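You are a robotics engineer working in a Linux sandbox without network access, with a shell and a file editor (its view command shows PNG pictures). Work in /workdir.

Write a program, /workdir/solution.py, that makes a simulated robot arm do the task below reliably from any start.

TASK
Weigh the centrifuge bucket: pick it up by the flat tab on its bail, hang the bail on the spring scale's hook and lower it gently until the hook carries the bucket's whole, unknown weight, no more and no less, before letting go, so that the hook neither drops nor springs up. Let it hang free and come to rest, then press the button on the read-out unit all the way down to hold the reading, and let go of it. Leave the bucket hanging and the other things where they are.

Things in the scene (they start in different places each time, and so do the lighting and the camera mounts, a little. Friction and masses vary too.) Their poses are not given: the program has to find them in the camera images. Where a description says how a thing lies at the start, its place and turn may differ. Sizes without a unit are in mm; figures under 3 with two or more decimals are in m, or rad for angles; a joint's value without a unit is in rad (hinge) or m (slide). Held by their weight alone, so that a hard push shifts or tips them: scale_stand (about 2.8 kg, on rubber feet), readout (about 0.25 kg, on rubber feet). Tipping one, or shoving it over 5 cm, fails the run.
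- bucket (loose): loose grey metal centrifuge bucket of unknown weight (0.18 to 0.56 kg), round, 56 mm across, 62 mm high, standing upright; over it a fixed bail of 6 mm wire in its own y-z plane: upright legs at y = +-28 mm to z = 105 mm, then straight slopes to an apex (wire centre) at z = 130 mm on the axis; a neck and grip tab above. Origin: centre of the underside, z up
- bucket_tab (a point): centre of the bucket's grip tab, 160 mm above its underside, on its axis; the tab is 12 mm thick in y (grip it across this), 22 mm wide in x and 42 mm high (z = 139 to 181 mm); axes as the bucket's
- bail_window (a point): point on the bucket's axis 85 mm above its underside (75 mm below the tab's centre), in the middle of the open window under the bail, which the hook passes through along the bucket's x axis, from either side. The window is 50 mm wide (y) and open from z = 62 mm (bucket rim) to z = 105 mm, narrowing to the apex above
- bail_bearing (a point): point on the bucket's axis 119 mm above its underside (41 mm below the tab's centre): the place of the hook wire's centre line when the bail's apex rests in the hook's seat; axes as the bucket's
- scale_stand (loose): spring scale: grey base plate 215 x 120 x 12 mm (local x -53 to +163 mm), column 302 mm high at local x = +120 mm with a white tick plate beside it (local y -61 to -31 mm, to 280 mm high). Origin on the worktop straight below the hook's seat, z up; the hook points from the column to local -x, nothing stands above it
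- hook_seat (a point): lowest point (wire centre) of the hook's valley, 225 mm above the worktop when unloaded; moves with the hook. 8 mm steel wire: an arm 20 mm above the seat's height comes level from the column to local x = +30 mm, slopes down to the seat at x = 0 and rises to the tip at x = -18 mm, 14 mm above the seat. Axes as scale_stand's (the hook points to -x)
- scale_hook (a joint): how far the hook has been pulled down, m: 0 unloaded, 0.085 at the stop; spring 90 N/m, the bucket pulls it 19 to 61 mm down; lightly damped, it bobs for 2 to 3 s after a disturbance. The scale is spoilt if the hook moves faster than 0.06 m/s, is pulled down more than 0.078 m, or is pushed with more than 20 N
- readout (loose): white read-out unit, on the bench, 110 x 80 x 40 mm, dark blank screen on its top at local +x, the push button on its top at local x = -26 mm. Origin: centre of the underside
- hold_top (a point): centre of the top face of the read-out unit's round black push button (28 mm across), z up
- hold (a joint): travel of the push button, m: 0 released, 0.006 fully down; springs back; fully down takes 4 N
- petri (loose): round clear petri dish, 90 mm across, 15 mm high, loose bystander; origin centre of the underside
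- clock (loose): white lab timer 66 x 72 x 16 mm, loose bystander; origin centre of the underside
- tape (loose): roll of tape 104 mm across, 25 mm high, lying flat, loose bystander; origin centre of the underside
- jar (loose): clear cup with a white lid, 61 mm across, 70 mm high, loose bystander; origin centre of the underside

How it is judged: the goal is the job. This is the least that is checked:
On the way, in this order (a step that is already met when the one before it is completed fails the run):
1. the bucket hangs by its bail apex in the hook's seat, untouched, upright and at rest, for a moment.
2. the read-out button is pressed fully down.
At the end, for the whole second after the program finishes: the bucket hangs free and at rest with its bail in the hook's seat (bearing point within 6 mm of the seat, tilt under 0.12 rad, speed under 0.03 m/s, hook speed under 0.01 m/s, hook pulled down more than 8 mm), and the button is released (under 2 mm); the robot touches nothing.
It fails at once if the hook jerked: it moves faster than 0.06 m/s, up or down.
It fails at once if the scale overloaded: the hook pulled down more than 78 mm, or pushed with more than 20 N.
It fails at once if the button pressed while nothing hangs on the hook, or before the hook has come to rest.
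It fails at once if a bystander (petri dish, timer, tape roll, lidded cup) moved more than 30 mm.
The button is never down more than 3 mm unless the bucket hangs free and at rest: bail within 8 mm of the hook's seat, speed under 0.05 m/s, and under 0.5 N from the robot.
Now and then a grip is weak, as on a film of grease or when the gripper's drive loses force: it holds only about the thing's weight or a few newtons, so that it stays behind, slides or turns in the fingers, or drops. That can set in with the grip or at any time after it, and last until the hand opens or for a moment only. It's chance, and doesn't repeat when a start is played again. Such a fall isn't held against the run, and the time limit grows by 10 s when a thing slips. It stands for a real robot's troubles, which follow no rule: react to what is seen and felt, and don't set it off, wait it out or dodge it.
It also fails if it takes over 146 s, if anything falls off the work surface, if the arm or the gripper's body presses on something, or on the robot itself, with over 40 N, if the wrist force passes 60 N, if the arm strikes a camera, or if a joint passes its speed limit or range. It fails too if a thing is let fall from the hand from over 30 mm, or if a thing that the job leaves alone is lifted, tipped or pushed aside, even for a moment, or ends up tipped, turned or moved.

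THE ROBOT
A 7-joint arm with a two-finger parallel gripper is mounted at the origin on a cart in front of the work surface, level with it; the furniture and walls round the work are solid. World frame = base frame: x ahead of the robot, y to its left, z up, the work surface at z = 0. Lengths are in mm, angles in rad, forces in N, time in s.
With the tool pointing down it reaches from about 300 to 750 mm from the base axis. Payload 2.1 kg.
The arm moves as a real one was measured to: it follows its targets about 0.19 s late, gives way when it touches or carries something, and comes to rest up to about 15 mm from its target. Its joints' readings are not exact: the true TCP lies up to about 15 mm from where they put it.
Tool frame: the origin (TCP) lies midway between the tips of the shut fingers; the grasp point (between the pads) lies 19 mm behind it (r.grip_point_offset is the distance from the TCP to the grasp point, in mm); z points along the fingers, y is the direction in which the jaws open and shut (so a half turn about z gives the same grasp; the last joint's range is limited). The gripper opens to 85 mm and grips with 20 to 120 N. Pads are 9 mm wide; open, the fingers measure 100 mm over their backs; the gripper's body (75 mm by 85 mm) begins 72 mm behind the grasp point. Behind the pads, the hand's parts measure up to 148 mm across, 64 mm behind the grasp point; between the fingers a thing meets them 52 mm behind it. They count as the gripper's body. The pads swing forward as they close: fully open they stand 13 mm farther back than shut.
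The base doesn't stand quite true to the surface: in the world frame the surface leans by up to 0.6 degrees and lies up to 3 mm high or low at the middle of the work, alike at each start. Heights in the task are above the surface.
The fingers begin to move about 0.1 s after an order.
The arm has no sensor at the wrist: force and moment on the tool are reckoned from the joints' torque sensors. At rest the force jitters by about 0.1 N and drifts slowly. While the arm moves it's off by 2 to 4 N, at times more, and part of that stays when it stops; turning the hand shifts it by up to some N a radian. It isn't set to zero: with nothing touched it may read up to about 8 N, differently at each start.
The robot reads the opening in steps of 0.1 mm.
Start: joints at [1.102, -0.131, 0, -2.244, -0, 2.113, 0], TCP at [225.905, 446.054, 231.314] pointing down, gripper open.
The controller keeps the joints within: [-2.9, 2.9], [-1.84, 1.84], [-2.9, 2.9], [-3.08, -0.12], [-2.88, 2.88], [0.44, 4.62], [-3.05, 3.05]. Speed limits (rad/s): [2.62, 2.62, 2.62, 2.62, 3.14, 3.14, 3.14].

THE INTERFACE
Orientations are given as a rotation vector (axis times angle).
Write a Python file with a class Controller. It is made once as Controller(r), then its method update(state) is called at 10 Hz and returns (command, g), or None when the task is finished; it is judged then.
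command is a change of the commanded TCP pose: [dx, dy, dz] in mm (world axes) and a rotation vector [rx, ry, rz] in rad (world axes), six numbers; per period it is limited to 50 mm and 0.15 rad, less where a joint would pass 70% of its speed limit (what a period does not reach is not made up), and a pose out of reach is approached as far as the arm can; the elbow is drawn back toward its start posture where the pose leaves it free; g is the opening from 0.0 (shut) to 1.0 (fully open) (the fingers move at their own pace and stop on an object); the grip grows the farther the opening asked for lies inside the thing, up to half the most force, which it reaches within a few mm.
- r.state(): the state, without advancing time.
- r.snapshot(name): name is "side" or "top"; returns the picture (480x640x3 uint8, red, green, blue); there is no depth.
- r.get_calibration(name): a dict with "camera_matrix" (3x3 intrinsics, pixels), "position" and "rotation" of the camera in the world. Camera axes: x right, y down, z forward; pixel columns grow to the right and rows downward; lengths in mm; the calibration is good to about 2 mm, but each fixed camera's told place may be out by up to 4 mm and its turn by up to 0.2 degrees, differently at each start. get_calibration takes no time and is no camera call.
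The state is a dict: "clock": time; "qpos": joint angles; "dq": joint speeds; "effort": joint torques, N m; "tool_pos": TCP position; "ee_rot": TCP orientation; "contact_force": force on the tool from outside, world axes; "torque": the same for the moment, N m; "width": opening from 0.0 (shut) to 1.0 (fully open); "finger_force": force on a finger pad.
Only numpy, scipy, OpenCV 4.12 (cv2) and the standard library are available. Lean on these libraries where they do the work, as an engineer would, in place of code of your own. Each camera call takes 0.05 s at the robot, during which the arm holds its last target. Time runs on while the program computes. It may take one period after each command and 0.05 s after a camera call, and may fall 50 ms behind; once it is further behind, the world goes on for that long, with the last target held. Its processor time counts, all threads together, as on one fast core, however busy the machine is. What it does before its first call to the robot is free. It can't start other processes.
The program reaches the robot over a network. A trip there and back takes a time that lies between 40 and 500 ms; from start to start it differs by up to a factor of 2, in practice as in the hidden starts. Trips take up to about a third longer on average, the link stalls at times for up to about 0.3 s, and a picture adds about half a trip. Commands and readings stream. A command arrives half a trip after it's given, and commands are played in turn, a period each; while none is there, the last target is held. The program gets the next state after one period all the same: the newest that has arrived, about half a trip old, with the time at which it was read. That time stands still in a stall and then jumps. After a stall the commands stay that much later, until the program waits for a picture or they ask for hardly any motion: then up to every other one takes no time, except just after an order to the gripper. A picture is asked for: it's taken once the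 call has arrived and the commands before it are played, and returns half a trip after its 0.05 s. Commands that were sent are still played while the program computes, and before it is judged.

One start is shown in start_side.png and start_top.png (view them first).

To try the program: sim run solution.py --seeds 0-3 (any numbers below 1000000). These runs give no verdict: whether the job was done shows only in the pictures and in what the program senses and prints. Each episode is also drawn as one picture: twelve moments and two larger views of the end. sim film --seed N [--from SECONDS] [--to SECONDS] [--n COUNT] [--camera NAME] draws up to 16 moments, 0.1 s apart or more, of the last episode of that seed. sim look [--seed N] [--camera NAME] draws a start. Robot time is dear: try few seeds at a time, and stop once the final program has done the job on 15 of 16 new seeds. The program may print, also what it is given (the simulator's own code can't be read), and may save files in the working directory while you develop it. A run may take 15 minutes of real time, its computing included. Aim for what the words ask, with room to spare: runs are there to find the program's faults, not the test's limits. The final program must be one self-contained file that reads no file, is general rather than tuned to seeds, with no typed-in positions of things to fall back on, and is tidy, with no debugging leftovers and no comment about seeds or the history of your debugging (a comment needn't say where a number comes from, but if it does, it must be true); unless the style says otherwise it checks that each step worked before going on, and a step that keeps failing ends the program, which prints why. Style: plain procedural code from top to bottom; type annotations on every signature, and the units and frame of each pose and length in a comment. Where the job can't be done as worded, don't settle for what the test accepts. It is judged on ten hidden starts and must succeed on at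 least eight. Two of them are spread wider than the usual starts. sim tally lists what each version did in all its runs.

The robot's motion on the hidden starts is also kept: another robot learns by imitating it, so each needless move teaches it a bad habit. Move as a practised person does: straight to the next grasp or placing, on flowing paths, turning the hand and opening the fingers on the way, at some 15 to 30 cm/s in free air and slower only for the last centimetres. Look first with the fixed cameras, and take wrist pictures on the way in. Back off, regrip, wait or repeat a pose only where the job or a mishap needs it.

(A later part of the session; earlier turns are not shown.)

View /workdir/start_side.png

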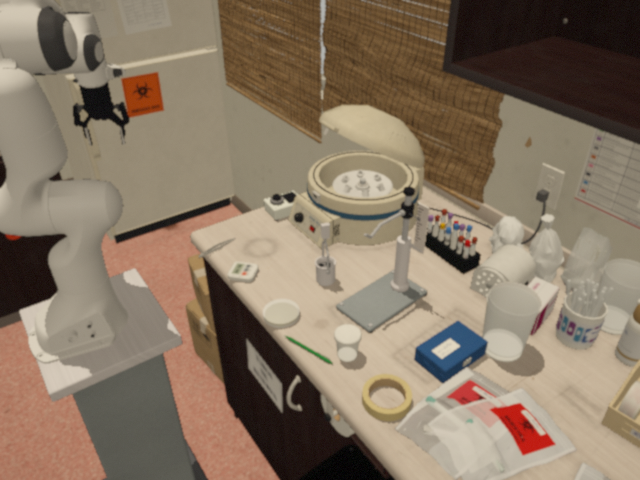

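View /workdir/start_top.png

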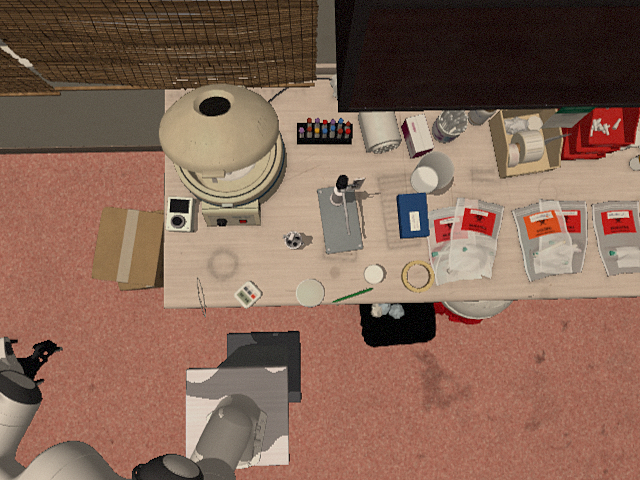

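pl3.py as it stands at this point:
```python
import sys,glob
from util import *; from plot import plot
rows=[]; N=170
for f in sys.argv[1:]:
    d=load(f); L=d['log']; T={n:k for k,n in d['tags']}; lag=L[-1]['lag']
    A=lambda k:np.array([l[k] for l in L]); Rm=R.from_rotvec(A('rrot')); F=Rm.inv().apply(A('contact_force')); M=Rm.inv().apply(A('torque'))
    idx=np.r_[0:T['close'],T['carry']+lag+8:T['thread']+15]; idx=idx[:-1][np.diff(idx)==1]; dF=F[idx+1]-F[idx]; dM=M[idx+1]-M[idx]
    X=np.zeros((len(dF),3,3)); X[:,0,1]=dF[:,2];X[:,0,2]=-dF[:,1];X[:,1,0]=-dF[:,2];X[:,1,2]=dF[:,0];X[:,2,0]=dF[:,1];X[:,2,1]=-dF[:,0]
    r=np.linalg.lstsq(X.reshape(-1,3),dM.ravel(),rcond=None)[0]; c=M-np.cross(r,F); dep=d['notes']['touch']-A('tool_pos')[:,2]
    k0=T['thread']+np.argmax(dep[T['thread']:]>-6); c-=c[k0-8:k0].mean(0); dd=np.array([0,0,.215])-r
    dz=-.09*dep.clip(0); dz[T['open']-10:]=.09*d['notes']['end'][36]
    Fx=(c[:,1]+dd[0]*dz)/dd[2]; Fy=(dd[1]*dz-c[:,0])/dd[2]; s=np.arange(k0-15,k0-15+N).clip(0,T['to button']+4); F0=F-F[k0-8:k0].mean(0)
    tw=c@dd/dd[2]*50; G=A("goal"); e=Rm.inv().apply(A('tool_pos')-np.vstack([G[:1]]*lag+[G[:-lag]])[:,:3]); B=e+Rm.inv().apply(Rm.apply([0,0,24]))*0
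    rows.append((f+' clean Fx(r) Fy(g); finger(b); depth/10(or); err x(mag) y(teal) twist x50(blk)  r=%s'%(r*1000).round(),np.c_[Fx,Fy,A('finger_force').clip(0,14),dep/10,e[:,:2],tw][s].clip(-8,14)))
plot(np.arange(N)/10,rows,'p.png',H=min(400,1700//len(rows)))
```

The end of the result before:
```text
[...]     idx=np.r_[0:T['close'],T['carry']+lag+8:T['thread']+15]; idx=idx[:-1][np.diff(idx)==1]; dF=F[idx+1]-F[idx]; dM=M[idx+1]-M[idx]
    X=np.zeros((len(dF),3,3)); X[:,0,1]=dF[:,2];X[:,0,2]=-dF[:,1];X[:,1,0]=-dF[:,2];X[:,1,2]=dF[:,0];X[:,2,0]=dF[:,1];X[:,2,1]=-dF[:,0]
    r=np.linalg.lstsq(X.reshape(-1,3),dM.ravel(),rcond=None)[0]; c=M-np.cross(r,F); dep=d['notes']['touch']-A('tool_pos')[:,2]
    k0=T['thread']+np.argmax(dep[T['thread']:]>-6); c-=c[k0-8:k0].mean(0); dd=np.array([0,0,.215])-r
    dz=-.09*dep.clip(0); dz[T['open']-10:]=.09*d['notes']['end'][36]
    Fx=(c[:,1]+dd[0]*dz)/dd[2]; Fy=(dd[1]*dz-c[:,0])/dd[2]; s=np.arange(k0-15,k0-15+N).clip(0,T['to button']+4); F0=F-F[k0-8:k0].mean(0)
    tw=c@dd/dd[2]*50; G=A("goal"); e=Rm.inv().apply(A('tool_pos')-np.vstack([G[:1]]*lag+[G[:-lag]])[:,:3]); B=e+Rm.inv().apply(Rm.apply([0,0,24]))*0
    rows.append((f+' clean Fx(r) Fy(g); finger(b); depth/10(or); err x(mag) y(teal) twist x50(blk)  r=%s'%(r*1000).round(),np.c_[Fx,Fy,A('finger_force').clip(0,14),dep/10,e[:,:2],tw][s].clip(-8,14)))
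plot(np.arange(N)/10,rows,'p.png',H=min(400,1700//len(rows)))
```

```bash
cd /workdir; OMP_NUM_THREADS=1 python3 pl3.py b_7 c_7 c_6 b_6 c_8; cat run_c.log | grep -v -e fixture -e READOUT -e PLATE -e COLUMN; ls data; cat util.py plot.py sag.py
```

View /workdir/p.png

```text
seed 6: ran (37.17 s, 1.07 s of it while the program computed)
  peaks (forces smoothed over 0.04 s; joint_speed as a share of its limit): {'wrist_N': 16.45, 'joint_speed': 0.46}
  printed:
    trip 0.3389 7
    bucket 0.47 [ 514.85 -109.82    2.12] [0.33 0.4  0.29 0.29 0.2  0.22 0.23 0.18]
       obs BUCKET     top  score 0.48 shift [0.   0.37] sd [0.78 0.79]
       obs BUCKET     side score 0.46 shift [ 1.   -0.13] sd [0.39 0.27]
       obs GRIP       side score 0.90 shift [ 0.06 -1.19] sd [0.83 0.8 ]
       obs GRIP       top  score 0.76 shift [-0.25 -1.  ] sd [0.77 0.64]
    [0.0] approach
    [7.2] close
    grip 10.39110070257611 58.51507368700645 short [-1.07 -0.16 -1.06] tare 1.3263703330497032 15
    [8.1] carry
       obs GRIP       side score 0.82 shift [-0.31  0.12] sd [0.57 0.67]
       obs WRIST_DISC top  score 1.08 shift [-1.31  0.25] sd [0.79 0.82]
       obs BELOW_TAB  side score 0.58 shift [-0.06 -1.37] sd [0.76 3.35]
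    in tool [ -0.05   0.   139.76] slip [-0.12 -3.92 -0.31] sag [-2.25 -4.43  8.31]
    [12.2] thread
    [16.1] load
    [17.1] feel
    by sag, force, pull, sag [1.96 1.26 1.12 0.99] to go 9.502932110655593
    [19.3] ease
    [24.9] open
    released at 14.57872325445096 48 depth 20.86883072984773
    [25.3] to button
       obs GRIP       side score 0.83 shift [ 0.12 -0.19] sd [0.21 0.2 ]
       obs WRIST_DISC top  score 1.04 shift [ 0.25 -0.44] sd [0.29 0.23]
       obs BELOW_TAB  side score 0.51 shift [-1.06 -5.44] sd [1.14 3.08]
       obs BELOW_TAB  side score 0.51 shift [-1.   -5.44] sd [1.14 3.08]
    hanging [ -0.6    3.01 -25.03] bearing at release [ 0.58 -1.88  4.08]
    [30.7] press
    press 15.929569815501566 3.6634993363704353 [  2.2    0.93 -17.33]
    Done: the bucket pulls the hook down 25 mm.
    data/s_1799217109489496529.pkl
seed 7: ran (45.35 s, 1.06 s of it while the program computed)
  peaks (forces smoothed over 0.04 s; joint_speed as a share of its limit): {'wrist_N': 11.49, 'joint_speed': 0.37}
  printed:
    trip 0.24443333333333336 6
    bucket 0.65 [471.68 -30.65   4.43] [0.6  0.38 0.33 0.28 0.25 0.28 0.26 0.22]
       obs BUCKET     top  score 0.64 shift [0.5  0.19] sd [0.83 0.82]
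       obs BUCKET     side score 0.68 shift [-0.12 -0.31] sd [0.43 0.34]
       obs GRIP       side score 0.85 shift [ 0.63 -0.25] sd [0.83 0.82]
       obs GRIP       top  score 0.67 shift [-0.38  0.5 ] sd [0.83 0.73]
    [0.0] approach
    [6.5] close
    grip 10.271662763466043 58.05695182403724 short [-1.18 -0.4  -2.04] tare 1.7186999879344795 15
    [7.3] carry
       obs GRIP       side score 0.73 shift [-0.13 -0.06] sd [0.48 0.6 ]
       obs WRIST_DISC top  score 1.09 shift [-0.37  0.81] sd [0.85 0.79]
       obs BELOW_TAB  side score 0.45 shift [ 0.31 -0.75] sd [0.94 3.22]
    in tool [  2.28   0.   143.37] slip [ 0.19 -1.84  0.49] sag [-0.08 -2.72 10.28]
    [11.2] thread
    [15.0] load
    [18.5] feel
    by sag, force, pull, sag [6.57 3.34 4.11 3.16] to go 23.568551009997208
    [22.3] ease
    [34.2] open
    released at 30.080037929632486 112 depth 67.8938040606667
    [34.5] to button
       obs GRIP       side score 0.78 shift [-0.18  0.12] sd [0.25 0.21]
       obs WRIST_DISC top  score 1.10 shift [ 0.31 -0.37] sd [0.22 0.2 ]
       obs BELOW_TAB  side score 0.36 shift [3.93 0.  ] sd [1.08 3.03]
       obs BELOW_TAB  side score 0.37 shift [ 2.43 -0.06] sd [1.07 3.03]
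       obs BELOW_TAB  side score 0.40 shift [-2.06 -1.37] sd [1.07 3.03]
       obs BELOW_TAB  side score 0.43 shift [-1.38 -1.31] sd [1.07 3.03]
    hanging [ -1.98   2.63 -36.67] bearing at release [ -3.15  -3.17 -31.37]
    [38.3] press
    press 12.553522560815289 5.175854922519527 [  3.96  -2.53 -15.82]
    Done: the bucket pulls the hook down 37 mm.
    data/s_1799217122986950164.pkl
seed 8: ran (38.76 s, 1.01 s of it while the program computed)
  peaks (forces smoothed over 0.04 s; joint_speed as a share of its limit): {'wrist_N': 15.26, 'joint_speed': 0.2}
  printed:
    trip 0.24166666666666667 6
    bucket 0.51 [531.84  -8.32   3.87] [0.43 0.37 0.3  0.3  0.21 0.25 0.26 0.24]
       obs BUCKET     top  score 0.61 shift [-0.06 -0.06] sd [0.8 0.8]
       obs BUCKET     side score 0.49 shift [-0.25 -1.  ] sd [0.39 0.28]
       obs GRIP       side score 0.85 shift [0.62 0.06] sd [0.83 0.81]
       obs GRIP       top  score 0.69 shift [-0.31  0.06] sd [0.76 0.61]
    [0.0] approach
    [6.5] close
    grip 10.271662763466043 59.6942065457813 short [-0.71 -1.17 -0.77] tare 2.406299608405632 15
    [7.4] carry
       obs GRIP       side score 0.68 shift [0.75 1.06] sd [0.67 0.7 ]
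       obs WRIST_DISC top  score 1.13 shift [ 0.75 -0.06] sd [0.81 0.81]
       obs BELOW_TAB  side score 0.64 shift [ 1.94 -1.44] sd [1.07 3.41]
    in tool [  8.55   0.   141.47] slip [ 1.31 -1.52  3.37] sag [-1.4  -4.2  13.01]
    [11.7] thread
    [15.1] load
    [18.6] feel
    by sag, force, pull, sag [4.17 3.98 3.6  0.75] to go 7.055548483630105
    [20.4] ease
    [27.2] open
    released at 12.66720501268993 61 depth 45.76715692535794
    [27.6] to button
       obs GRIP       side score 0.82 shift [0.25 0.06] sd [0.22 0.21]
       obs WRIST_DISC top  score 1.06 shift [1.38 0.  ] sd [0.31 0.24]
       obs BELOW_TAB  side score 0.47 shift [-0.06  3.06] sd [1.19 3.19]
       obs BELOW_TAB  side score 0.47 shift [-0.06  3.  ] sd [1.19 3.19]
    hanging [ -0.4   -0.4  -48.12] bearing at release [-1.98 -0.51  2.79]
    [32.8] press
    press 16.097090355283484 6.255348717708166 [  1.57   0.39 -14.74]
    Done: the bucket pulls the hook down 48 mm.
    data/s_1799217113873791255.pkl
seed 9: ran (40.56 s, 1.02 s of it while the program computed)
  peaks (forces smoothed over 0.04 s; joint_speed as a share of its limit): {'wrist_N': 16.01, 'joint_speed': 0.29}
  printed:
    trip 0.36389999999999995 7
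    bucket 0.56 [531.01  -2.66   1.83] [0.5  0.37 0.33 0.32 0.24 0.2  0.21 0.27]
       obs BUCKET     top  score 0.59 shift [-0.13 -0.19] sd [0.79 0.79]
       obs BUCKET     side score 0.54 shift [-0.25  0.25] sd [0.38 0.27]
       obs GRIP       side score 0.82 shift [ 1.06 -1.13] sd [0.81 0.79]
       obs GRIP       top  score 0.67 shift [-0.56 -1.19] sd [0.74 0.62]
    [0.0] approach
    [7.0] close
    grip 10.39110070257611 58.891571774658615 short [-0.83 -1.2  -0.75] tare -0.1125327449116705 15
    [7.9] carry
       obs GRIP       side score 0.67 shift [0.   0.75] sd [0.6  0.62]
       obs WRIST_DISC top  score 1.13 shift [-1.81 -1.63] sd [0.79 0.8 ]
       obs BELOW_TAB  side score 0.56 shift [0.   1.25] sd [1.01 3.36]
    in tool [ -2.21   0.   145.48] slip [0.01 3.37 0.03] sag [-0.71 -4.93 14.6 ]
    [12.4] thread
    [16.0] load
    [19.1] feel
    by sag, force, pull, sag [4.35 3.15 3.37 1.55] to go 10.076970201100039
    [21.5] ease
    [28.3] open
    released at 13.258776149983287 60 depth 46.247281603921465
    [28.7] to button
       obs GRIP       side score 0.78 shift [ 0.19 -0.62] sd [0.2 0.2]
       obs WRIST_DISC top  score 1.04 shift [ 0.5  -0.75] sd [0.28 0.24]
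       obs BELOW_TAB  side score 0.48 shift [0.19 4.31] sd [1.13 3.13]
       obs BELOW_TAB  side score 0.48 shift [0.19 4.25] sd [1.13 3.13]
    hanging [ -0.05  -1.09 -51.73] bearing at release [-0.88 -0.33  5.64]
    [34.0] press
    press 16.898667570205674 5.466375632193554 [  3.1    0.41 -15.53]
    Done: the bucket pulls the hook down 52 mm.
    data/s_1799217116330657753.pkl
seed 6 drawn, picture: /workdir/pics/film_37_6.png
seed 7 drawn, picture: /workdir/pics/film_37_7.png
seed 8 drawn, picture: /workdir/pics/film_37_8.png
seed 9 drawn, picture: /workdir/pics/film_37_9.png
4 run
0.pkl
1.pkl
10.pkl
11.pkl
12.pkl
13.pkl
14.pkl
15.pkl
16.pkl
17.pkl
18.pkl
19.pkl
2.pkl
3.pkl
4.pkl
5.pkl
6.pkl
7.pkl
8.pkl
9.pkl
a_0.pkl
a_1.pkl
a_2.pkl
a_3.pkl
b_6.pkl
b_7.pkl
b_8.pkl
b_9.pkl
c_6.pkl
c_7.pkl
c_8.pkl
c_9.pkl
cal_1799216264119792564.pkl
cal_1799216267805348631.pkl
e2_1.pkl
exp1.pkl
import pickle,cv2,numpy as np
from scipy.spatial.transform import Rotation as R
def load(s): return pickle.load(open('data/%s.pkl'%s,'rb'))
def proj(c,P):
    p=(np.asarray(P,float)-c['position'])@R.from_rotvec(c['rotation']).as_matrix()
    p=p@c['camera_matrix'].T
    return p[...,:2]/p[...,2:]
def back(c,uv,z):
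    d=R.from_rotvec(c['rotation']).as_matrix()@np.linalg.solve(c['camera_matrix'],[uv[0],uv[1],1])
    return c['position']+d*(z-c['position'][2])/d[2]
def crop(im,uv,hw,hh,k,interp=cv2.INTER_CUBIC):
    M=np.array([[k,0,-(uv[0]-hw)*k],[0,k,-(uv[1]-hh)*k]],float)
    return cv2.warpAffine(np.ascontiguousarray(im[...,::-1]),M,(int(2*hw*k),int(2*hh*k)),flags=interp)
def grid(T,n):
    T=list(T)
    while len(T)%n: T.append(np.zeros_like(T[0]))
    return np.vstack([np.hstack(T[i:i+n]) for i in range(0,len(T),n)])
import cv2,numpy as np
def plot(t,rows,name,W=1800,H=210):
    out=[]; cols=[(0,0,220),(0,150,0),(220,0,0),(0,150,200),(160,0,160),(150,150,0),(0,0,0)]
    t=np.asarray(t,float)
    for title,Y in rows:
        Y=np.asarray(Y,float).reshape(len(t),-1); im=np.full((H,W,3),255,np.uint8); lo,hi=np.nanmin(Y),np.nanmax(Y); hi=max(hi,lo+1e-6)
        X=50+(t-t[0])/(t[-1]-t[0])*(W-60); f=lambda y:H-15-(y-lo)/(hi-lo)*(H-30)
        st=10**np.floor(np.log10((hi-lo)/3)); st*=1 if (hi-lo)/st<10 else 2 if (hi-lo)/st<20 else 5
        for y in np.arange(np.ceil(lo/st)*st,hi,st): cv2.line(im,(50,int(f(y))),(W,int(f(y))),(220,220,220)); cv2.putText(im,'%g'%round(y,4),(0,int(f(y))+4),0,.4,(0,0,0))
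        for x in np.arange(np.ceil(t[0]),t[-1],1 if t[-1]-t[0]<45 else 2): xx=int(np.interp(x,t,X)); cv2.line(im,(xx,0),(xx,H-12),(230,230,230)); cv2.putText(im,'%d'%x,(xx-5,H-2),0,.4,(0,0,0))
        for k in range(Y.shape[1]): cv2.polylines(im,[np.c_[X,f(Y[:,k])].round().astype(np.int32)],False,cols[k],1,cv2.LINE_AA)
        cv2.putText(im,title,(60,14),0,.5,(0,0,0)); out.append(im)
    cv2.imwrite(name,np.vstack(out))
import sys,glob
from util import *
np.set_printoptions(suppress=True,linewidth=220,precision=2)
for f in [f for p in sys.argv[1:] for f in sorted(glob.glob('data/%s_*.pkl'%p))]:
    d=pickle.load(open(f,'rb')); L=d['log']; N=d['notes']; T={n:k for k,n in d['tags']}; lag=L[-1]['lag']
    if 'end' not in N: continue
    A=lambda k:np.array([l[k] for l in L]); P=A('rep') if 'rep' in L[0] else A('tool_pos'); S=A('sent')[:,:3,3]; e=(P-S)[:,2]; ed=P[:,2]-np.r_[[S[0,2]]*lag,S[:-lag,2]]
    dep=N['touch']-A('tool_pos')[:,2]; k=T['ease']+lag+2; D=-N['end'][36]; lo=np.arange(T['thread']+15,T['ease']); c=lo[dep[lo]>4]; fr=lo[(dep[lo]>-14)&(dep[lo]<-5)]; kp=T['close']+1
    sl=np.polyfit(dep[c],ed[c],1)[0]
    print(f[5:-4],'D %.1f over %.1f'%(D,dep[k]-D),'e_rest %.2f'%e[k],'e0 %.2f'%(e[k]-.2*(dep[k]-D)),'slope %.3f'%sl,'free %.2f ratio %.3f'%(ed[fr].mean(),ed[fr].mean()/D),'| pick e %.2f'%e[kp],'r %.0f %.0f'%(np.hypot(*P[kp,:2]),np.hypot(*P[k,:2])),'after %.2f'%e[T['to button']],'start',(P[8]-S[0])[2].round(2))
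```

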